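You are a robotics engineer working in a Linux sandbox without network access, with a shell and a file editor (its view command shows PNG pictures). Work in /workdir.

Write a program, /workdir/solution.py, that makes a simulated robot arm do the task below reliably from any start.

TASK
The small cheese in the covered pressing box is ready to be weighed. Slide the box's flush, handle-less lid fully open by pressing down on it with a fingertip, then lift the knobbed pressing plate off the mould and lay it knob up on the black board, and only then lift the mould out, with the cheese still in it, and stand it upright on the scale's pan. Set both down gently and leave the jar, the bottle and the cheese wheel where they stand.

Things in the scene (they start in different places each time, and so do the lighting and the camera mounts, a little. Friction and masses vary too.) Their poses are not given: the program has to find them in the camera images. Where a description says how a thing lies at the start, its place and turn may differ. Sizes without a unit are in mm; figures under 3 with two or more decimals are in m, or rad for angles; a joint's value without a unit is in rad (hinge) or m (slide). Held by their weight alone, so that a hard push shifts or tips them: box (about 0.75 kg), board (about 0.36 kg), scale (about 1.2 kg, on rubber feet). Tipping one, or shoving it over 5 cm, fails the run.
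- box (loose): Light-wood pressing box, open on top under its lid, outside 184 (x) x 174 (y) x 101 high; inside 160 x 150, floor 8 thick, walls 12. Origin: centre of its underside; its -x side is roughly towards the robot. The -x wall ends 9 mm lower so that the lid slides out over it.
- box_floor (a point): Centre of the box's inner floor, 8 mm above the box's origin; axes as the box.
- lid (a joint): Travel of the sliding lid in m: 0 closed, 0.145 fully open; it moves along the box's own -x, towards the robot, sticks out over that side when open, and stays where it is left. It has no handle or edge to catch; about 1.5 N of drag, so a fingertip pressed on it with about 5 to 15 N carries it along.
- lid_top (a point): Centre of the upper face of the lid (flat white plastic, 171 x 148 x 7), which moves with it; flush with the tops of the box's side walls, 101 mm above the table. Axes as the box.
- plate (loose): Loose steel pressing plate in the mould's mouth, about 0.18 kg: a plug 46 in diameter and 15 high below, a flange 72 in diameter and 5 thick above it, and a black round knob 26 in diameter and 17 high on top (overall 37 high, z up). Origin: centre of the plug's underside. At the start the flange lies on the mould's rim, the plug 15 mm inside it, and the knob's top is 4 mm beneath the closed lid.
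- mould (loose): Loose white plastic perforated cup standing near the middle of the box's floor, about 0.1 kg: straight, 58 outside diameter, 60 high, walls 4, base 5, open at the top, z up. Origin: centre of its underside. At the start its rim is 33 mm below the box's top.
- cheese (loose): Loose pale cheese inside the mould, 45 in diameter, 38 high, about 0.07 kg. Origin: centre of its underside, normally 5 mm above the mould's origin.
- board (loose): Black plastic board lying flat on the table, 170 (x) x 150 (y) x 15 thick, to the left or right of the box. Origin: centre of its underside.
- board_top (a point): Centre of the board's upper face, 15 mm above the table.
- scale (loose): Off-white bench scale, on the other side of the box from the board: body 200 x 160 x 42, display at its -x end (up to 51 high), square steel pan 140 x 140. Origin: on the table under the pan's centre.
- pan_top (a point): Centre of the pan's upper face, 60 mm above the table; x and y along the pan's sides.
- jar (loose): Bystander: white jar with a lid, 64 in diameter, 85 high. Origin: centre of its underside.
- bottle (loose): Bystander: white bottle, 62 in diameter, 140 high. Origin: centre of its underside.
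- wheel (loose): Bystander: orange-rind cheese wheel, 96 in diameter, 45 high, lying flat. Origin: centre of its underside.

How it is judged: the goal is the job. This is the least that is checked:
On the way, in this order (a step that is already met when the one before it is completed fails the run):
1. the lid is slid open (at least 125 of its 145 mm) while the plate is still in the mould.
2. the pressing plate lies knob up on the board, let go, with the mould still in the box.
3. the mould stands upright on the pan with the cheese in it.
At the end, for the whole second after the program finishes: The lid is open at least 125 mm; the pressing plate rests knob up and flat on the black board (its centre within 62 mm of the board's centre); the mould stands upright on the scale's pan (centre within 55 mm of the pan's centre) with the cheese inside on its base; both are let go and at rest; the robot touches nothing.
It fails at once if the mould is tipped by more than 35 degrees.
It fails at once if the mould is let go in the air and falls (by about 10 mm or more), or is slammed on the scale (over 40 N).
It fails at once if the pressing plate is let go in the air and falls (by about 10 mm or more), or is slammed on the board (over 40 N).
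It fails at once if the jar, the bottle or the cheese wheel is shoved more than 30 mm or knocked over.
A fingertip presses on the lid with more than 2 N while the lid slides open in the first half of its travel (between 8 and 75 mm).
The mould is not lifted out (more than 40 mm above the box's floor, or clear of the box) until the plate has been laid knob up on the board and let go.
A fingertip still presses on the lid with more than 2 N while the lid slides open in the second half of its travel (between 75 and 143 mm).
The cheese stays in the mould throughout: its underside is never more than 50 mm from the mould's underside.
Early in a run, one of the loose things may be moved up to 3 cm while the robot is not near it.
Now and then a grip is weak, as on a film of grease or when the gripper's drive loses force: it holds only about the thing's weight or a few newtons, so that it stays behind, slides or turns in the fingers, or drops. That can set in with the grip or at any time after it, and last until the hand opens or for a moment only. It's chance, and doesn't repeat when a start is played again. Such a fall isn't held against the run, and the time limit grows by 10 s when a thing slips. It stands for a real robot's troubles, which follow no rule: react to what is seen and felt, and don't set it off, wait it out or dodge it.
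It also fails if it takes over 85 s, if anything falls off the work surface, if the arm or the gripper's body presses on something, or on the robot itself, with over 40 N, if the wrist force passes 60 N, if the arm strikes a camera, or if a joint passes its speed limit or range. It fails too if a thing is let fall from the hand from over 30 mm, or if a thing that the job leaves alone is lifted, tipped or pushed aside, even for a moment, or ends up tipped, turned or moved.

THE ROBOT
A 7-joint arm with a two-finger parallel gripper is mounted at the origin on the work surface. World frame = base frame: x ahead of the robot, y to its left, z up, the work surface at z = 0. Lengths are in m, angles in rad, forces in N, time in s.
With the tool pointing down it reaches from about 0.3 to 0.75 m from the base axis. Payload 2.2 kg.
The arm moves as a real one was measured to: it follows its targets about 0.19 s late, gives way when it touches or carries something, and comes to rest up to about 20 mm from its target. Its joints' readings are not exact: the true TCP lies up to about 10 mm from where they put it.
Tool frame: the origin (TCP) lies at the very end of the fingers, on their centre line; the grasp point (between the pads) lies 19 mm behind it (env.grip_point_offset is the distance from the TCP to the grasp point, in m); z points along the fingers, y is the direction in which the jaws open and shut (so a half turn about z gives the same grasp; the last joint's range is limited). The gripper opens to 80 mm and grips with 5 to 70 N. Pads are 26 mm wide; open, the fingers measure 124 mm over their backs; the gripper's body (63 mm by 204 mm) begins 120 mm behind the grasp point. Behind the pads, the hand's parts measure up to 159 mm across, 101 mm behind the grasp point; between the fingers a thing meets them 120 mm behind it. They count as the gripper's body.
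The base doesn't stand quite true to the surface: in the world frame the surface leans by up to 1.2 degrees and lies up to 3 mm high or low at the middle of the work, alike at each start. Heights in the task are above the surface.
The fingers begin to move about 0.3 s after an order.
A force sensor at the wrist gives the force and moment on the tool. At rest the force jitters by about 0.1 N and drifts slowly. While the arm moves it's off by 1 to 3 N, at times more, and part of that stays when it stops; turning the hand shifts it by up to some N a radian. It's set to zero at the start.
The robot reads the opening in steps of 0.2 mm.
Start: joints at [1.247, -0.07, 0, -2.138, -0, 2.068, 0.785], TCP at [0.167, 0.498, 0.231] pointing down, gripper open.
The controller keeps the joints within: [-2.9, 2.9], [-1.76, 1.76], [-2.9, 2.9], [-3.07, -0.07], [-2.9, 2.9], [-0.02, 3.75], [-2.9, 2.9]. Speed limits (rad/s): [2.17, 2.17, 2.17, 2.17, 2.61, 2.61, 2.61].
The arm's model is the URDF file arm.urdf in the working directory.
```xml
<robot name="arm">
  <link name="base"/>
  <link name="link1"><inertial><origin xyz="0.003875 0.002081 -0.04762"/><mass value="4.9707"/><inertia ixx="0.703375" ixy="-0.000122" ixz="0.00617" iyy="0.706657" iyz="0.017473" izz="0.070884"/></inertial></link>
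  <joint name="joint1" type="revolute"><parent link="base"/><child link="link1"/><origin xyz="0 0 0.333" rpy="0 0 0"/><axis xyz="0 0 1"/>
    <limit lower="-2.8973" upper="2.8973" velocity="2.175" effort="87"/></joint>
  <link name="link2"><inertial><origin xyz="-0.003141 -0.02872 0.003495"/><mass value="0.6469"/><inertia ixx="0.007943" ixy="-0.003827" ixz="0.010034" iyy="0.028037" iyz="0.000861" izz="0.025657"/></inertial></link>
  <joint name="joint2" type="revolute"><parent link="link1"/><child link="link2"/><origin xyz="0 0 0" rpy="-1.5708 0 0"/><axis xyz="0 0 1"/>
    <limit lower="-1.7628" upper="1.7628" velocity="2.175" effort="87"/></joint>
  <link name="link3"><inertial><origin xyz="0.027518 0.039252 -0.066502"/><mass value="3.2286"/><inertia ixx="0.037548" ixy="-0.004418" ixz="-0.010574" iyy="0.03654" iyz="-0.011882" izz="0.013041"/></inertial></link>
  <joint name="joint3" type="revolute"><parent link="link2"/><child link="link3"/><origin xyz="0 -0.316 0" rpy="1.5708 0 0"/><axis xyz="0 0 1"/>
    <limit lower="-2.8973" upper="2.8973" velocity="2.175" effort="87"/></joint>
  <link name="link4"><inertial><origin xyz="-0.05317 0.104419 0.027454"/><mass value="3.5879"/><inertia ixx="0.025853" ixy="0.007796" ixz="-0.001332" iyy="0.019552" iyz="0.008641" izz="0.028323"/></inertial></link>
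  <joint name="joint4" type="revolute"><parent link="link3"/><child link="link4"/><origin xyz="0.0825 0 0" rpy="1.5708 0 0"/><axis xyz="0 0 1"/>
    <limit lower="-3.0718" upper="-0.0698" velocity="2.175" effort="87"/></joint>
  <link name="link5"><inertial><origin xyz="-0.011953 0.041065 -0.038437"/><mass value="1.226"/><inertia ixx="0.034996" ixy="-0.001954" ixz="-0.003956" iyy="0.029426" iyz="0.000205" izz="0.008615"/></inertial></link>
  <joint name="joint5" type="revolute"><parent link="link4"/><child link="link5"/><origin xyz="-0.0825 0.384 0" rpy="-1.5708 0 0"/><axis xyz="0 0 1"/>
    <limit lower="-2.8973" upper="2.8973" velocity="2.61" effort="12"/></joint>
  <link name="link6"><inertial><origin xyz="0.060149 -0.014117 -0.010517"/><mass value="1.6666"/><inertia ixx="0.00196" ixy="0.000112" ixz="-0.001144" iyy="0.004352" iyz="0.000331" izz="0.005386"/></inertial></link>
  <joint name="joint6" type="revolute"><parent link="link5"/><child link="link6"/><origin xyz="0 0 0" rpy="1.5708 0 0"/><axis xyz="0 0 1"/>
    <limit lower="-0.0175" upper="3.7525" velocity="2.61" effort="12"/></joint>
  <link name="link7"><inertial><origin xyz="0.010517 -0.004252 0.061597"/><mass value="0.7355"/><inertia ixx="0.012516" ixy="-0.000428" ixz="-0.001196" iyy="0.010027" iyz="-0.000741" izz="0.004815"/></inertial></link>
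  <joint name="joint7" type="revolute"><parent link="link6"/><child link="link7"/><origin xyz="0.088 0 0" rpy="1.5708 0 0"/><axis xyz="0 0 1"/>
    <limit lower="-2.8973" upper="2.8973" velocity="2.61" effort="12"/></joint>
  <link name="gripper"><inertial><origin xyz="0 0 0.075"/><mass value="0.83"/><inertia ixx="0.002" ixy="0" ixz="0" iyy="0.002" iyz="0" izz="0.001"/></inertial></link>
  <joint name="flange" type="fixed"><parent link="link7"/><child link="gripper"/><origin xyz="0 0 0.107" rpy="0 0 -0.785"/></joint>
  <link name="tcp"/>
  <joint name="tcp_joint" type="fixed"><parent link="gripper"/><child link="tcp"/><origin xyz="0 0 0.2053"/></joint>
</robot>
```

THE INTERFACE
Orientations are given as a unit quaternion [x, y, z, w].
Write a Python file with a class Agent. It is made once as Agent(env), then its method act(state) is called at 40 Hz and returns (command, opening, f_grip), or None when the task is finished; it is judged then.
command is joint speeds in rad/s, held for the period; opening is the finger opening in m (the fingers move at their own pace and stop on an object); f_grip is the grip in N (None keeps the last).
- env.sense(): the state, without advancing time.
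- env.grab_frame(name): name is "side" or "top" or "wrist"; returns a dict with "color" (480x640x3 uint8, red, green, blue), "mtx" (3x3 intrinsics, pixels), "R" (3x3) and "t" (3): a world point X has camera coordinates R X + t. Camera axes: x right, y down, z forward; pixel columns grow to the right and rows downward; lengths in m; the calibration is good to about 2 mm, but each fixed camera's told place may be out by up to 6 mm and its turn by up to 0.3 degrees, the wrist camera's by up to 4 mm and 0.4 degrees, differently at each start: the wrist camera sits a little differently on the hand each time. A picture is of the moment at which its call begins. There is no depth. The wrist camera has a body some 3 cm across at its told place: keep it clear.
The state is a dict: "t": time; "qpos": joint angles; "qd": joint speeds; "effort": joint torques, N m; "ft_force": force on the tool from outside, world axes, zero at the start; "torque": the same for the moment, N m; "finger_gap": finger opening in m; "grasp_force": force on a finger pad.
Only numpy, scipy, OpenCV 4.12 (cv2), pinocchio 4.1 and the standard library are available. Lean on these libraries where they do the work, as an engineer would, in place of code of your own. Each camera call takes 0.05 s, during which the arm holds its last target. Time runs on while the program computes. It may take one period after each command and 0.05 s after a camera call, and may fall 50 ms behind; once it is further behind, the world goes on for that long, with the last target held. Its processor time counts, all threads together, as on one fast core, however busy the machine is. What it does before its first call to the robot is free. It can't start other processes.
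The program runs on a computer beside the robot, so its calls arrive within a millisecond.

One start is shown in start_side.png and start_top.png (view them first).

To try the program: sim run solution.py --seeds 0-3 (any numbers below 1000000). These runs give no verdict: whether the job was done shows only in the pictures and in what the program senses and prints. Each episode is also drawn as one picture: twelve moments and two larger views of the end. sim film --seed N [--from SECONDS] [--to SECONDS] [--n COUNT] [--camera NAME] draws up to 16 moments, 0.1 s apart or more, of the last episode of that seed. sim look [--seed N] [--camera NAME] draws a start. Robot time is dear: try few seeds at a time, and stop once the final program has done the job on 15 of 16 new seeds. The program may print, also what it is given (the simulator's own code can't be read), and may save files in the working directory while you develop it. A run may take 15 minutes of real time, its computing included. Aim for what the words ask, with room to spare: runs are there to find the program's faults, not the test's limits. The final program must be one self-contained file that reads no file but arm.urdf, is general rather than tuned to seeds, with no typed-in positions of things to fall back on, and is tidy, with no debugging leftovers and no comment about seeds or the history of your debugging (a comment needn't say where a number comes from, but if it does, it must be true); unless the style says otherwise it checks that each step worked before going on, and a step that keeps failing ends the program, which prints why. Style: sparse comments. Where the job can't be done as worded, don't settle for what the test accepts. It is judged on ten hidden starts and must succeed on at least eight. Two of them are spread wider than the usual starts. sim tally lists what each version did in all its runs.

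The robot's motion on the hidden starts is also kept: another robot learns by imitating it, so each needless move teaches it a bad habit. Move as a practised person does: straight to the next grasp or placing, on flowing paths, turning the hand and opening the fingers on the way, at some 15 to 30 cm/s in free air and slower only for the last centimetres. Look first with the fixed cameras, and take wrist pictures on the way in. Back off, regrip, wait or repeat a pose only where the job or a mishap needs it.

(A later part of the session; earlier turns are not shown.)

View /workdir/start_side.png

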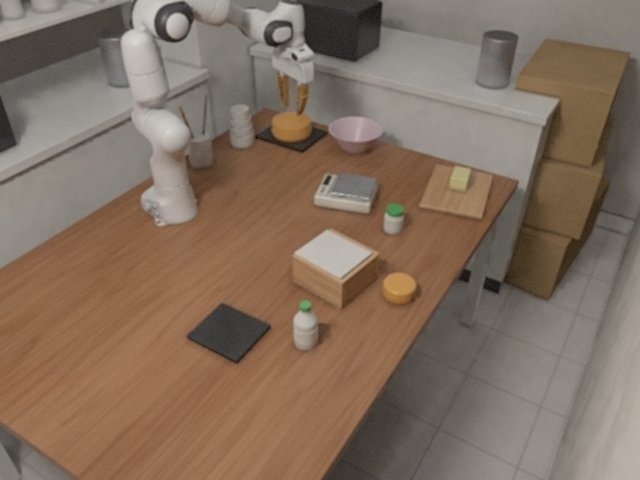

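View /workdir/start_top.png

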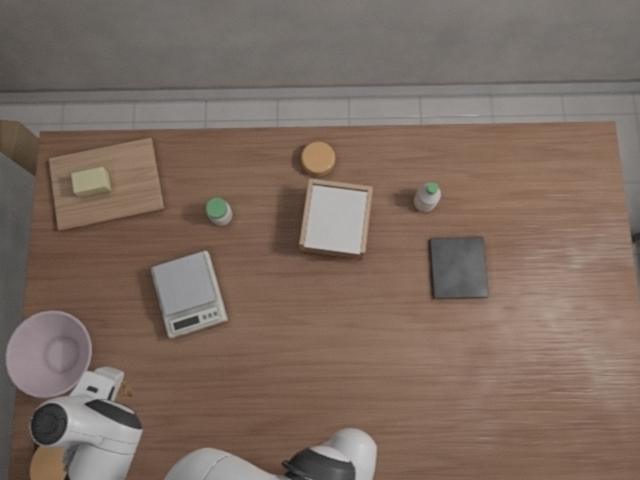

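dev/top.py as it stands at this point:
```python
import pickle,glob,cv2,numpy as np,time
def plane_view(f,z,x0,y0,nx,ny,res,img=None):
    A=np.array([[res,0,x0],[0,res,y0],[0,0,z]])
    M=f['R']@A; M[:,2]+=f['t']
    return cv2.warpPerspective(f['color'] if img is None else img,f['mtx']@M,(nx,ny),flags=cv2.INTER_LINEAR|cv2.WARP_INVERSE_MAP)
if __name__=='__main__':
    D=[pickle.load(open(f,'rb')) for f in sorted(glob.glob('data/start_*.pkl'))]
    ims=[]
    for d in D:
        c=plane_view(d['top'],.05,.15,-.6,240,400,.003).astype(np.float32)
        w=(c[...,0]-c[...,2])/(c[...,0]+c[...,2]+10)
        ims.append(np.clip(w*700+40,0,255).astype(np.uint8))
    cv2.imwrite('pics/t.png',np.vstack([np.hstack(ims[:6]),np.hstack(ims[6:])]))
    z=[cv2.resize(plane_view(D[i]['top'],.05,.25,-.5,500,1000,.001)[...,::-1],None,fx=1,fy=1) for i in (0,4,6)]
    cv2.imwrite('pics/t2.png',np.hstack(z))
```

```bash
cd /workdir; cat > dev/probe.py <<'E'
import pickle, time, numpy as np, cv2, pinocchio as pin
DT=.025
def plane_view(f,z,x0,y0,nx,ny,res):
    A=np.array([[res,0,x0],[0,res,y0],[0,0,z]])
    M=f['R']@A; M[:,2]+=f['t']
    return cv2.warpPerspective(f['color'],f['mtx']@M,(nx,ny),flags=cv2.INTER_LINEAR|cv2.WARP_INVERSE_MAP)
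def find(f):
    c=plane_view(f,.101,.2,-.5,200,333,.003).astype(np.float32)
    w=(c[...,0]-c[...,2])/(c[...,0]+c[...,2]+10)
    m=cv2.morphologyEx((w<.45*np.median(w)).astype(np.uint8),cv2.MORPH_OPEN,np.ones((21,21),np.uint8))
    out=[]
    for k in cv2.findContours(m,0,1)[0]:
        (u,v),s,a=cv2.minAreaRect(k)
        out.append((.2+u*.003,-.5+v*.003,np.radians((a+45)%90-45)))
    return sorted(out,key=lambda o:o[1])
class Agent:
    def __init__(s, env):
        s.env=env; s.m=pin.buildModelFromUrdf('arm.urdf'); s.d=s.m.createData(); s.f=s.m.getFrameId('tcp')
        s.g=None; s.log=[]; s.pics=[]; s.open=.08; s.moves=[]; s.bias=np.zeros(7); s.ki=0; s.hist=[]
    def fk(s,q):
        pin.framesForwardKinematics(s.m,s.d,q); return s.d.oMf[s.f].copy()
    def ik(s,p,q):
        c,n=np.cos(p[3]),np.sin(p[3]); R=np.array([[c,n,0],[n,-c,0],[0,0,-1]]); q=q.copy()
        for _ in range(3):
            T=s.fk(q); e=np.r_[p[:3]-T.translation,pin.log3(R@T.rotation.T)]
            J=pin.computeFrameJacobian(s.m,s.d,q,s.f,pin.LOCAL_WORLD_ALIGNED)
            k=[0,1,3,4,5,6]; q[k]+=np.linalg.solve(J[:,k],e)
        return q
    def ref(s,t):
        p=s.p0.copy()
        for t0,T,d in s.moves:
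            u=np.clip((t-t0)/T,0,1); p+=d*u**3*(10-15*u+6*u*u)
        return p
    def go(s,p,T):
        s.moves.append((s.st['t'],T,np.array(p)-s.ref(1e9)))
    def wait(s,T):
        t=s.st['t']+T
        while s.st['t']<t: yield
    def pic(s,n='wrist'):
        st=s.env.sense(); s.pics.append((n,st,s.env.grab_frame(n)))
    def run(s):
        s.pic('top'); o=find(s.pics[0][2]); print(o); x,y,a=o[1]; ex=np.array([np.cos(a),np.sin(a)])
        s.pic()
        at=lambda u,z:np.r_[np.array([x,y])+u*ex,z,a]
        s.go(at(.058,.15),2.6); s.open=0
        for _ in range(4):
            yield from s.wait(.7); s.pic()
        yield from s.wait(.6)
        s.ki=3
        yield from s.wait(1); s.pic(); s.ki=0
        f0=s.st['ft_force'].copy()
        while s.st['ft_force'][2]-f0[2]<6 and s.p0[2]>-.1:
            s.p0[2]-=.025*DT; yield
        yield from s.wait(.5); s.pic()
        p=s.ref(1e9); p[:2]-=.145*ex; s.go(p,1.6)
        t=s.st['t']+2.2
        while s.st['t']<t:
            s.p0[2]+=DT*.002*(s.st['ft_force'][2]-f0[2]-8); yield
        s.pic(); s.pic('top')
        s.go(at(-.085,.135),.6); yield from s.wait(.6); s.open=.05; s.ki=3
        s.go(at(.006,.125),.9); yield from s.wait(.6); s.pic(); yield from s.wait(1.2); s.pic()
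        s.open=.08
        s.go(at(.006,.17),.6); yield from s.wait(1.2); s.pic()
        for k in (0,2):
            s.go(np.r_[o[k][:2],.17,a],1.6 if k==0 else 2.5); yield from s.wait(1.1); s.pic(); yield from s.wait(1.0 if k==0 else 2); s.pic(); s.pic('top')
    def act(s, st):
        s.st=st
        if s.g is None:
            T=s.fk(st['qpos']); s.p0=np.r_[T.translation,np.arctan2(T.rotation[1,0],T.rotation[0,0])]; print(T)
            s.qt=st['qpos'].copy(); s.qr=s.qt.copy(); s.g=s.run()
        try: next(s.g)
        except StopIteration:
            pickle.dump((s.log,s.pics),open('data/probe_%d.pkl'%time.time_ns(),'wb')); return None
        st=s.env.sense(); t=st['t']
        p=s.ref(t+DT); s.qr=s.ik(p,s.qr); s.hist.append((t+DT,s.qr))
        old=[q for tt,q in s.hist[-12:] if tt<=t-.19]
        if old: s.bias+=s.ki*DT*(old[-1]-st['qpos'])
        v=np.clip((s.qr+s.bias-s.qt)/DT,-1.8,1.8); s.qt=s.qt+v*DT
        s.log.append(dict(st,p=p,qt=s.qt,x=s.fk(st['qpos']).translation,xt=s.fk(s.qt).translation,bias=s.bias.copy()))
        return v,s.open,20
E
sim run dev/probe.py --seeds 1; cat > dev/pl.py <<'E'
import pickle,glob,numpy as np,cv2
np.set_printoptions(precision=1,suppress=True,linewidth=200)
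log,pics=pickle.load(open(sorted(glob.glob('data/probe_*'))[-1],'rb'))
for l in log[::5]: print('%.3f'%l['t'],l['p'][:3]*1e3,(l['x']-l['p'][:3])*1e3,(l['qpos']-l['qt'])*1e3,l['ft_force'],'%.1f'%(l['finger_gap']*1e3))
ims=[cv2.putText(np.ascontiguousarray(f['color'][...,::-1]),'%.1f'%st['t'],(5,20),0,.7,(0,255,255),2) for n,st,f in pics[2:]]
while len(ims)%3: ims.append(ims[0]*0)
R=[np.hstack(ims[i:i+3]) for i in range(0,len(ims),3)]
cv2.imwrite('pics/t.png',np.vstack(R[:3]));cv2.imwrite('pics/t2.png',np.vstack(R[3:]))
E
python3 dev/pl.py
```

View /workdir/pics/t.png

View /workdir/pics/t2.png

```text
seed 1: ran (19.77 s)
  peaks (forces smoothed over 0.04 s; joint_speed as a share of its limit): {'wrist_N': 10.26, 'joint_speed': 0.52}
  printed:
      R =
        0.318143     0.948041  -0.00177874
        0.948026    -0.318148  -0.00525389
      -0.0055468 -1.48038e-05    -0.999985
      p = 0.166791  0.49702 0.228285
    
    [(0.536, -0.26749999999999996, np.float64(0.0)), (0.5762353210449218, 0.1055588073730469, np.float64(0.24497867926188402)), (0.38359996795654294, 0.3832000732421875, np.float64(0.3217505727567366))]
seed 1 drawn, picture: /workdir/pics/film_13_1.png
1 run
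0.100 [167.3 496.6 228.2] [-0.5  0.4  0.1] [ 1.1  5.2 -0.   7.6  0.  -7.9  0.1] [ 0.1 -0.   0.1] 80.5
0.225 [170.4 494.1 227.7] [-3.6  2.9  0.6] [ 8.2  8.8 -0.  13.1  0.  -9.9  0.6] [-0.  -0.1 -0.2] 80.5
0.350 [177.9 488.  226.4] [-10.7   8.5   1.5] [ 25.2  17.3  -0.3  25.5  -0.  -14.6   1.9] [-0.5  0.3  0.5] 80.5
0.475 [191.1 477.3 224.2] [-20.4  16.6   2.3] [ 48.6  30.7  -0.5  43.7   0.  -22.4   4.8] [-0.5  1.   0.6] 76.4
0.600 [210.4 461.7 221. ] [-30.3  25.7   2.6] [ 74.8  47.   -1.1  64.3   0.  -33.1  10. ] [-0.9  1.   0.1] 64.7
0.775 [247.5 431.6 214.7] [-43.1  38.8   3.6] [113.3  59.5  -2.6  81.6   0.  -43.2  23.2] [-1.   1.2 -1.9] 47.3
0.900 [280.5 404.9 209.2] [-53.2  48.3   5.5] [145.1  55.1  -4.2  81.6   0.  -48.3  35.1] [-1.9  1.2  0.1] 34.9
1.025 [317.7 374.7 202.9] [-59.2  54.    7. ] [165.8  37.5  -5.3  65.8  -0.  -49.7  42. ] [-2.4 -0.2  0.1] 22.3
1.150 [357.9 342.1 196.2] [-62.6  56.6   8.3] [177.6   9.9  -7.4  38.4   0.  -48.6  41.2] [-3.6 -1.4 -2.1] 9.8
1.275 [399.6 308.3 189.1] [-65.7  56.9   9.9] [181.5 -26.8  -8.8   0.6   0.  -44.5  36.5] [-1.2  1.   1.2] 1.0
1.450 [457.7 261.3 179.4] [-69.8  53.2  13.3] [159.9 -89.2  -9.9 -66.6   0.  -31.1  24.1] [ 0.1  0.7 -0.6] 0.5
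1.575 [496.9 229.5 172.8] [-74.5  50.4  13.2] [ 163.2 -127.3  -10.9 -117.5   -0.   -15.8   10.8] [-4.3  1.3 -1.9] 0.5
1.700 [532.5 200.6 166.8] [-72.7  46.5  13.3] [ 143.5 -147.3  -10.8 -149.8    0.    -0.2    4.9] [-4.9 -1.9 -0.8] 0.5
1.825 [563.5 175.5 161.6] [-65.3  38.8  12.6] [ 115.3 -148.6  -10.9 -162.    -0.    11.5   -5.4] [-2.3  0.1  2.4] 0.5
1.950 [588.9 155.  157.3] [-55.4  30.9  10.5] [  89.1 -137.3  -10.9 -160.5   -0.    23.7  -15.4] [-1.6 -0.2 -1. ] 0.5
2.075 [608.2 139.3 154.1] [-43.9  23.2   7.6] [  66.4 -117.6  -10.9 -148.    -0.    35.9  -24.8] [-2.6 -0.8 -0.1] 0.5
2.250 [625.  125.7 151.3] [-26.9  13.1   3. ] [  40.8  -82.8  -10.8 -117.1    0.    48.8  -31.7] [-2.8 -0.5 -1.1] 0.5
2.375 [630.6 121.2 150.3] [-16.3   6.9   0.3] [ 27.  -56.6 -10.8 -87.6   0.   48.2 -25.8] [-4.2 -0.7  0.6] 0.5
2.500 [632.4 119.7 150. ] [-7.3  1.4 -1.5] [ 15.6 -32.4 -10.8 -56.9   0.   41.6 -20.2] [-3.8 -0.6 -0. ] 0.5
2.625 [632.5 119.6 150. ] [-1.8 -1.3 -2.4] [  9.7 -16.7 -10.8 -35.8   0.   35.8 -16. ] [-4.4 -0.6  0.2] 0.5
2.750 [632.5 119.6 150. ] [ 0.2 -1.4 -2.5] [  9.  -10.8 -10.8 -27.2  -0.   32.8 -13.1] [-4.7 -0.6  0.1] 0.5
2.925 [632.5 119.6 150. ] [ 0.6 -1.4 -1.9] [  9.  -10.1 -10.8 -24.6  -0.   30.8 -11.6] [-5.1 -0.4  0.1] 0.5
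3.050 [632.5 119.6 150. ] [ 0.7 -1.3 -1.8] [  9.  -10.1 -10.8 -24.3   0.   30.6 -11.4] [-5.  -0.8 -0.1] 0.5
3.175 [632.5 119.6 150. ] [ 0.6 -1.4 -1.8] [  9.  -10.1 -10.9 -24.3  -0.   30.5 -11.3] [-4.9 -0.5 -0.1] 0.5
3.300 [632.5 119.6 150. ] [ 0.6 -1.4 -1.8] [  9.  -10.1 -10.8 -24.3   0.   30.5 -11.3] [-5.2 -0.8 -0. ] 0.5
3.425 [632.5 119.6 150. ] [ 0.6 -1.4 -1.8] [ 10.4 -11.6 -12.5 -27.9  -0.   35.  -13. ] [-4.9 -0.5 -0. ] 0.5
3.550 [632.5 119.6 150. ] [ 0.4 -1.4 -1.7] [ 13.7 -15.4 -16.5 -36.6  -0.   45.  -16.6] [-4.9 -0.3 -0.3] 0.5
3.675 [632.5 119.6 150. ] [-0.4 -1.5 -1.1] [ 17.2 -18.5 -20.6 -41.    0.   46.5 -17.5] [-5.1 -0.8 -0.4] 0.5
3.800 [632.5 119.6 150. ] [-0.7 -1.4 -0.1] [ 20.4 -19.6 -24.4 -40.1   0.   42.6 -16.5] [-4.5 -0.7 -0.2] 0.5
3.925 [632.5 119.6 150. ] [-0.6 -0.7  0.6] [ 23.8 -18.9 -27.1 -36.3   0.1  37.3 -14.2] [-5.1 -0.7 -0.3] 0.5
4.050 [632.5 119.6 150. ] [-0.2  0.2  0.6] [ 25.8 -16.7 -27.8 -31.7   0.   33.2 -11.8] [-4.9 -0.3 -0. ] 0.5
4.175 [632.5 119.6 150. ] [0.2 0.7 0.3] [ 25.5 -14.  -26.6 -27.8   0.   30.8 -10.2] [-4.8 -0.6 -0. ] 0.5
4.300 [632.5 119.6 150. ] [ 0.5  0.5 -0.2] [ 23.7 -11.5 -24.9 -25.1   0.   29.7  -9.5] [-4.9 -0.5 -0.1] 0.5
4.475 [632.5 119.6 148.8] [ 0.5 -0.1  0.8] [ 21.  -11.8 -23.1 -22.7   0.   26.5  -9.1] [-4.9 -0.7 -0. ] 0.5
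4.600 [632.5 119.6 145.6] [ 0.6 -0.1  3.9] [ 20.3 -15.2 -22.5 -19.5   0.   19.8  -9.1] [-4.7 -0.7 -0. ] 0.5
4.725 [632.5 119.6 142.5] [ 0.2 -0.1  5.9] [ 20.3 -17.1 -22.3 -16.5   0.1  13.1  -9.1] [-4.7 -0.8  0.4] 0.5
4.850 [632.5 119.6 139.4] [-0.5 -0.2  6.5] [ 20.2 -16.8 -22.2 -13.4   0.    6.4  -9.1] [-4.4 -0.5  0.3] 0.5
4.975 [632.5 119.6 136.3] [-1.4 -0.4  6.5] [ 20.2 -15.6 -22.2 -10.4   0.   -0.1  -9.1] [-4.9 -1.   0.4] 0.5
5.100 [632.5 119.6 133.1] [-2.4 -0.5  6.5] [ 20.2 -14.4 -22.2  -7.6   0.   -6.9  -9.1] [-4.8 -0.2 -0.1] 0.5
5.225 [632.5 119.6 130. ] [-3.2 -0.7  6.7] [ 20.2 -13.7 -22.2  -4.8   0.  -13.4  -9.1] [-4.6 -0.2  0.1] 0.5
5.350 [632.5 119.6 126.9] [-4.  -0.9  7.1] [ 20.1 -13.3 -22.2  -2.1   0.1 -20.   -9.1] [-4.9 -1.1  0.1] 0.5
5.475 [632.5 119.6 123.8] [-4.2 -0.9  7.6] [ 20.1 -12.8 -22.2   0.5   0.1 -24.2  -9.1] [-4.9 -0.7  0. ] 0.5
5.600 [632.5 119.6 120.6] [-3.7 -0.9  7.8] [ 20.1 -11.7 -22.2   3.    0.  -26.   -9.1] [-4.8 -0.3 -0.1] 0.5
5.725 [632.5 119.6 117.5] [-3.2 -0.8  8. ] [ 20.1 -10.4 -22.2   5.6   0.1 -27.2  -9.1] [-4.9 -0.5 -0.1] 0.5
5.850 [632.5 119.6 114.4] [-2.6 -0.7  8. ] [ 20.1  -9.  -22.2   7.9   0.1 -28.2  -9.1] [-4.8 -0.5  0. ] 0.5
5.975 [632.5 119.6 111.3] [-2.1 -0.6  8.1] [ 20.1  -7.7 -22.2  10.2   0.1 -29.3  -9.1] [-5.4 -0.7 -0. ] 0.5
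6.100 [632.5 119.6 108.1] [-1.6 -0.5  8.2] [ 20.   -6.7 -22.2  12.2   0.  -30.1  -9.1] [-4.8 -0.4  0.4] 0.5
6.225 [632.5 119.6 105. ] [-1.3 -0.4  8.1] [ 20.   -6.1 -22.2  13.1   0.  -30.6  -9.1] [-4.8 -0.   0.4] 0.5
6.350 [632.5 119.6 101.9] [-1.3 -0.4  8.1] [ 20.   -6.1 -22.2  13.2   0.  -30.6  -9.1] [-5.  -0.7 -0.2] 0.5
6.475 [632.5 119.6  98.8] [-1.2 -0.4  8. ] [ 20.   -6.1 -22.2  13.2   0.1 -30.6  -9.1] [-4.4 -0.7 -0.2] 0.5
6.600 [632.5 119.6  95.6] [-1.  -0.4  9.3] [ 20.   -7.9 -22.2  14.    0.1 -32.8  -9. ] [-5.8 -0.6  4.9] 0.5
6.725 [632.5 119.6  92.5] [-1.  -0.4 12.4] [ 20.  -12.4 -22.2  15.7   0.  -38.8  -9.1] [-6.1 -1.   5.1] 0.5
6.850 [632.5 119.6  89.4] [-0.8 -0.3 15.4] [ 20.  -16.9 -22.1  16.8   0.  -43.5  -9.1] [-6.3 -0.6  6.1] 0.5
6.975 [632.5 119.6  89.4] [-0.3 -0.1 15.2] [ 20.  -16.9 -22.   15.8   0.1 -40.6  -9.1] [-7.  -0.9  8.3] 0.5
7.100 [632.5 119.6  89.4] [-0.3 -0.1 15.2] [ 20.  -16.9 -22.   15.8   0.1 -40.5  -9.1] [-6.8 -1.   8.3] 0.5
7.225 [632.5 119.6  89.4] [-0.3 -0.1 15.2] [ 20.  -16.9 -22.   15.8   0.1 -40.5  -9.1] [-6.8 -1.   8.3] 0.5
7.350 [632.5 119.6  89.4] [-0.3 -0.2 15.2] [ 20.  -16.9 -22.   15.8   0.1 -40.5  -9.1] [-6.9 -1.1  8.3] 0.5
7.525 [631.  119.2  89.4] [ 1.2  0.2 15.2] [ 20.1 -12.4 -22.   22.9   0.  -43.   -8.9] [-6.9 -0.9  8.2] 0.5
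7.650 [625.6 117.9  89.5] [ 6.5  1.5 15. ] [ 20.6   2.7 -22.   46.5   0.  -51.5  -8.4] [-6.9 -1.1  9. ] 0.5
7.775 [615.5 115.4  90. ] [16.5  4.  14.4] [ 21.4  30.4 -21.8  88.1   0.  -63.9  -7.4] [-6.2 -0.7 10.2] 0.5
7.900 [600.8 111.7  90.4] [30.9  7.7 14. ] [ 22.5  62.7 -21.3 134.7   0.1 -68.3  -6. ] [-3.4  0.2  9.1] 0.5
8.025 [582.4 107.1  90.8] [45.5 11.4 13.5] [ 23.7  93.  -21.  175.9   0.1 -67.3  -4. ] [-2.9  1.6  9.6] 0.5
8.150 [562.2 102.   91.1] [54.5 13.6 13.2] [ 24.7 112.5 -20.9 201.2   0.1 -69.7  -1.7] [-2.  -0.6  9.2] 0.5
8.275 [541.9  97.   91.2] [58.  14.3 12.9] [ 25.3 119.6 -20.9 207.1   0.  -69.    0.8] [-3.4  0.5  9. ] 0.5
8.400 [523.6  92.4  91.5] [56.6 13.8 12.5] [ 25.2 115.4 -20.9 195.7   0.  -63.4   3.2] [-2.  -0.3  9.1] 0.5
8.525 [508.8  88.7  91.4] [51.1 12.2 12.5] [ 24.6 100.4 -20.9 171.1   0.1 -55.5   5.3] [-3.6 -0.4  7.5] 0.5
8.650 [498.7  86.2  91.2] [42.4  9.8 12.6] [ 23.4  77.7 -20.9 137.3   0.1 -46.1   6.7] [-3.8 -0.3  7.8] 0.5
8.775 [493.4  84.8  91. ] [32.4  7.2 12.7] [ 21.9  51.  -20.9 100.3   0.  -36.7   7.5] [-3.1 -1.2  7.4] 0.5
8.900 [491.9  84.5  90.8] [23.1  4.8 12.9] [ 20.5  26.1 -20.8  66.9   0.1 -28.6   7.8] [-4.  -1.6  6.5] 0.5
9.025 [491.8  84.5  90.5] [17.2  3.2 13.1] [ 19.5   9.7 -20.9  45.6   0.  -23.7   7.8] [-3.5 -1.6  7.1] 0.5
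9.150 [491.8  84.5  90.3] [15.1  2.7 13.3] [ 19.1   3.5 -20.9  37.7   0.1 -21.4   7.8] [-3.2 -1.2  7.9] 0.5
9.275 [491.8  84.5  90.3] [15.   2.6 13.3] [ 19.1   2.6 -20.9  36.6   0.1 -20.6   7.8] [-3.3 -1.1  7.9] 0.5
9.400 [491.8  84.5  90.2] [14.9  2.6 13.3] [ 19.1   2.6 -20.9  36.5   0.1 -20.7   7.8] [-3.3 -1.2  7.9] 0.5
9.525 [491.8  84.5  90.2] [14.9  2.6 13.3] [ 19.1   2.5 -20.9  36.5   0.1 -20.8   7.8] [-3.4 -1.3  8. ] 0.5
9.750 [492.2  84.6  99.6] [14.5  2.5  4. ] [ 19.1  19.8 -20.9  29.4   0.1   3.7   7.7] [-3.3 -1.2  8.1] 0.5
9.875 [493.   84.7 116.1] [ 14.    2.4 -12. ] [ 19.   47.6 -20.9  14.8   0.   47.    7.6] [-3.6 -1.   3. ] 0.5
10.000 [493.6  84.9 130.4] [ 11.9   2.3 -24.9] [ 18.8  66.6 -20.1   0.3   0.1  77.4   7.5] [-4.3 -0.3 -0.9] 0.5
10.125 [493.8  84.9 135. ] [  8.4   2.4 -22.2] [ 18.9  56.  -19.   -4.1   0.1  65.6   7.5] [-4.4 -0.7 -0. ] 0.5
10.250 [494.8  85.2 134.9] [  6.4   2.1 -10.3] [ 17.7  40.9 -17.    5.1   0.   40.9  12.9] [-4.5 -0.6  1.3] 0.5
10.375 [502.9  87.2 134. ] [-2.   0.  -1.5] [ 15.4  11.3 -15.1 -11.7   0.1  31.1  18.6] [-4.6 -0.7  0.6] 0.5
10.500 [520.1  91.5 132. ] [-18.6  -4.1   3.5] [ 11.8 -38.2 -13.1 -61.5   0.   34.8  22.1] [-5.  -0.7  0.1] 1.1
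10.625 [542.5  97.1 129.5] [-37.2  -9.1   7.9] [   7.2  -99.7  -11.1 -129.6    0.1   47.1   20.8] [-4.9 -1.2 -1.1] 11.2
10.750 [563.5 102.4 127.1] [-46.3 -11.8  12.5] [   2.3 -146.5   -8.3 -177.9    0.    57.7   17.6] [-5.9 -0.3 -0.6] 23.6
10.925 [580.2 106.5 125.2] [-35.6 -10.1  12.6] [  -3.5 -137.6   -3.9 -163.3    0.1   57.9   13. ] [-4.7 -0.7  0.7] 41.1
11.050 [582.1 107.  125. ] [-18.6  -6.2   7. ] [  -6.4  -94.7   -0.8 -113.1    0.1   49.4   11.6] [-5.6 -0.8  1.5] 49.2
11.175 [582.1 107.  125. ] [-5.1 -2.2 -0.7] [ -8.1 -49.5   2.1 -67.9   0.1  43.5  10.2] [-4.7 -0.8  0.1] 49.9
11.300 [582.1 107.  125. ] [ 1.5  0.4 -6.8] [ -9.  -14.5   5.  -37.8   0.1  40.7   8.5] [-4.9  0.  -0.3] 50.0
11.425 [582.1 107.  125. ] [ 4.2  2.1 -8.3] [ -9.7   7.3   8.  -17.3   0.1  36.8   6.9] [-4.4 -0.5 -0.8] 50.0
11.550 [582.1 107.  125. ] [ 5.5  2.9 -6.4] [-10.9  19.1  10.9  -2.3   0.1  32.    5.2] [-4.7 -0.8  0.4] 50.0
11.675 [582.1 107.  125. ] [ 6.4  3.1 -5.1] [-12.7  29.7  13.8  10.9   0.1  28.9   3.6] [-4.9 -1.1 -0.3] 50.0
11.800 [582.1 107.  125. ] [ 6.5  3.1 -3.5] [-14.6  37.1  16.7  22.1   0.1  24.6   2. ] [-4.7 -0.4 -0.2] 50.0
11.925 [582.1 107.  125. ] [ 6.5  2.6 -0.9] [-16.6  41.2  18.8  33.1   0.1  18.2   0.3] [-4.5 -0.6  0.4] 50.0
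12.100 [582.1 107.  129.7] [ 4.8  1.  -3.1] [-17.4  43.8  17.8  31.1   0.1  23.8  -1.3] [-4.2 -0.3 -0.6] 50.0
12.225 [582.1 107.  144. ] [  2.9   0.2 -16.2] [-17.8  58.9  17.3  18.1   0.1  51.2  -2.9] [-4.9 -0.4  0.1] 50.0
12.350 [582.1 107.  160.6] [  0.8  -0.3 -27.4] [-17.4  69.   16.4   4.1   0.1  72.6  -4.7] [-3.9 -0.8 -1.2] 50.7
12.475 [582.1 107.  169.3] [ -2.   -0.8 -24. ] [-16.5  55.8  15.5  -5.6   0.1  67.4  -6.3] [-5.5 -0.8 -0.6] 60.8
12.600 [582.1 107.  170. ] [-4.2 -0.9 -9.6] [-15.8  26.9  15.   -9.6   0.1  45.5  -7.9] [-5.  -0.1  1. ] 73.2
12.725 [582.1 107.  170. ] [-4.9 -0.9  0.8] [-15.4   2.7  14.8 -16.5   0.1  34.9  -9.5] [-5.4 -1.4  1.3] 79.5
12.850 [582.1 107.  170. ] [-4.8 -0.9  3.5] [-15.2  -9.5  14.6 -23.5   0.1  33.2 -11.1] [-4.4 -0.4  0. ] 80.0
12.975 [582.1 107.  170. ] [-5.2 -1.1  3.5] [-15.  -18.1  14.1 -32.1   0.1  33.8 -12.8] [-4.6 -0.7 -0.1] 80.0
13.100 [582.1 107.  170. ] [-5.2 -1.1  3.3] [-14.8 -25.1  13.8 -38.8   0.1  33.6 -13.6] [-5.  -0.6  0.1] 80.0
13.275 [581.9 105.4 170. ] [-3.1  0.8  2.1] [-12.1 -22.1  13.5 -35.1   0.1  32.1 -10.1] [-4.6 -0.4 -0. ] 80.0
13.400 [580.7  95.9 170. ] [-0.4 10.4  0.8] [  3.7 -10.8  12.9 -21.7   0.1  29.3   5.3] [-4.8 -0.6 -0. ] 80.0
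13.525 [578.   74.2 170. ] [ 3.1 29.8 -0.4] [40.5  8.   7.7  1.4  0.1 23.5 41.5] [-5.1 -0.  -0.9] 80.0
13.650 [573.8  39.6 170. ] [ 8.6 54.9 -0.7] [93.5 31.6 -1.8 32.3  0.1 14.4 99.2] [-4.2  0.9 -0.6] 80.0
13.775 [568.2  -5.9 170. ] [16.3 76.9 -1.6] [140.4  57.9  -7.9  64.8   0.1   4.6 149.1] [-4.1  0.5  0.8] 80.0
13.900 [561.7 -58.4 170. ] [21.1 88.7 -3.7] [170.1  74.1 -13.1  80.3   0.2  -4.4 178.1] [-3.   0.1  0.1] 80.0
14.025 [ 555. -113.  170.] [20.4 89.9 -4.1] [177.4  69.  -18.1  70.6   0.2 -11.3 183.8] [-4.9 -1.  -1.1] 80.0
14.150 [ 548.7 -164.4  170. ] [14.8 83.9 -2.2] [164.8  44.7 -23.   41.7   0.2 -15.2 168.9] [-2.5 -1.   0.9] 80.0
14.325 [ 541.6 -222.3  170. ] [ 4.1 69.2  2. ] [129.2  -1.  -27.9  -8.5   0.2 -11.8 128.7] [-5.8 -1.1  1.5] 80.0
14.450 [ 538.2 -249.2  170. ] [-3.6 58.   2.9] [103.7 -29.6 -32.3 -42.4   0.2  -6.8  98.9] [-6.5  0.9 -0.9] 80.0
14.575 [ 536.5 -263.4  170. ] [-9.3 42.8  4.8] [ 73.  -52.8 -34.  -65.7   0.2  -2.8  63.1] [-6.6  0.2 -0.2] 80.0
14.700 [ 536.  -267.4  170. ] [-9.7 25.7  6.5] [ 45.5 -62.5 -31.8 -70.4   0.1   0.2  35.4] [-4.7 -1.7  0. ] 80.0
14.825 [ 536.  -267.5  170. ] [-5.6 14.4  5.4] [ 30.4 -58.3 -26.9 -63.5   0.2   3.9  22.2] [-4.8 -1.7  0.3] 80.0
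14.950 [ 536.  -267.5  170. ] [-0.1  9.8  1.9] [ 27.7 -45.1 -21.9 -52.2   0.2   8.4  21.2] [-5.3 -1.3 -0.5] 80.0
15.075 [ 536.  -267.5  170. ] [ 4.5  6.9 -1.6] [ 28.7 -27.7 -18.7 -38.3   0.2  13.   22.8] [-4.4 -0.7  0.2] 80.0
15.200 [ 536.  -267.5  170. ] [ 6.8  3.5 -3.7] [ 27.5 -11.9 -16.6 -25.3   0.2  17.6  22.6] [-4.8 -1.  -0.9] 80.0
15.425 [ 535.5 -265.5  170. ] [ 7.1 -4.1 -3.3] [ 16.2   2.2 -14.6  -9.3   0.2  20.7  15.5] [-4.8 -1.2  0.5] 80.0
15.550 [ 533.8 -258.2  170. ] [  8.7 -12.1  -3. ] [  3.4  22.1 -12.4  15.    0.2  19.9   4.9] [-5.  -0.7 -0.2] 80.0
15.675 [ 530.3 -243.1  170. ] [ 12.7 -26.   -3.1] [-19.9  56.7  -8.   58.7   0.2  13.9 -16.5] [-5.2 -0.9 -0.1] 80.0
15.800 [ 524.7 -219.1  170. ] [ 17.9 -44.   -3.5] [-52.5 103.3  -2.3 117.1   0.2   1.8 -54.5] [-4.3 -1.8 -1. ] 80.0
15.925 [ 516.8 -185.7  170. ] [ 21.3 -60.1  -4.1] [-85.8 146.9   1.5 169.6   0.2 -15.9 -95.3] [-3.7 -2.2  0.1] 80.0
16.050 [ 507.  -143.5  170. ] [ 23.2 -71.8  -3.3] [-116.4  177.5    5.2  206.5    0.2  -38.4 -127.8] [-5.  -2.7 -1.4] 80.0
16.175 [495.3 -93.8 170. ] [ 23.4 -80.1  -1.3] [-144.3  189.8    8.9  222.6    0.2  -62.1 -154.3] [-6.2  0.5  0.6] 80.0
16.300 [482.3 -38.1 170. ] [ 23.7 -87.5   0.5] [-170.8  181.4   12.5  212.3    0.2  -70.3 -177.8] [-4.3  0.6  0.6] 80.0
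16.475 [462.7  45.7 170. ] [ 22.5 -97.    0.4] [-206.4  136.1   16.3  153.     0.2  -53.6 -208.4] [-6.   1.2 -1.7] 80.0
16.600 [448.4 106.4 170. ] [  20.7 -108.1   -0.5] [-237.2   88.1   20.1   95.7    0.2  -42.2 -234.9] [-5.1 -2.5 -1.2] 80.0
16.725 [434.6 165.3 170. ] [  19.1 -106.8   -1. ] [-234.7   31.2   23.9   31.     0.2  -29.2 -226.5] [-4.6  1.4 -0.9] 80.0
16.850 [421.8 219.9 170. ] [  17.4 -100.2   -0.2] [-215.1  -21.1   27.6  -25.8    0.2  -16.4 -205.3] [-3.8 -0.9 -2. ] 80.0
16.975 [410.5 268.3 170. ] [ 13.2 -92.9   1. ] [-188.4  -72.6   31.2  -82.1    0.3    0.1 -176.4] [-6.  -0.5  1.4] 80.0
17.100 [401.  308.8 170. ] [  9.1 -84.3   3.7] [-157.8 -117.6   32.2 -128.     0.2   14.2 -144.8] [-5.8  0.2 -0.4] 80.0
17.225 [393.6 340.3 170. ] [  9.2 -71.6   5.7] [-125.8 -138.5   28.5 -149.     0.2   30.6 -114.7] [-5.1 -0.  -2.1] 80.0
17.350 [388.4 362.5 170. ] [ 11.5 -55.    4.7] [ -95.4 -130.5   22.9 -144.7    0.2   48.8  -87.3] [-5.4 -1.1 -1.4] 80.0
17.475 [385.3 375.9 170. ] [ 12.6 -36.5   0.5] [ -67.8  -99.    18.2 -120.2    0.2   61.8  -62.5] [-3.9 -0.6 -0.3] 80.0
17.600 [383.9 381.9 170. ] [ 11.1 -19.6  -4.6] [-44.  -56.4  15.3 -83.4   0.2  61.2 -40.4] [-5.6  0.3  0.1] 80.0
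17.725 [383.6 383.2 170. ] [ 8.6 -6.7 -7.6] [-25.7 -17.4  12.9 -46.7   0.2  52.7 -23.7] [-4.3  1.7 -0.4] 80.0
17.850 [383.6 383.2 170. ] [ 6.8 -0.4 -7.5] [-16.1   6.9  10.5 -20.9   0.2  42.1 -15.6] [-4.2  0.1 -0. ] 80.0
17.975 [383.6 383.2 170. ] [ 6.3  1.3 -5.2] [-13.3  18.4   8.1  -5.1   0.3  32.5 -14. ] [-4.9 -0.5  0.3] 80.0
18.100 [383.6 383.2 170. ] [ 6.4  1.8 -4. ] [-12.7  28.4   5.7   7.4   0.3  27.1 -14.5] [-4.5 -0.7 -0.1] 80.0
18.225 [383.6 383.2 170. ] [ 6.   2.  -2.7] [-11.6  35.6   3.3  17.4   0.3  22.2 -15.2] [-4.8 -0.8  0.2] 80.0
18.350 [383.6 383.2 170. ] [ 5.5  2.7 -0.4] [ -9.2  39.6   0.9  27.5   0.3  16.1 -15.1] [-4.4 -0.4  0.2] 80.0
```

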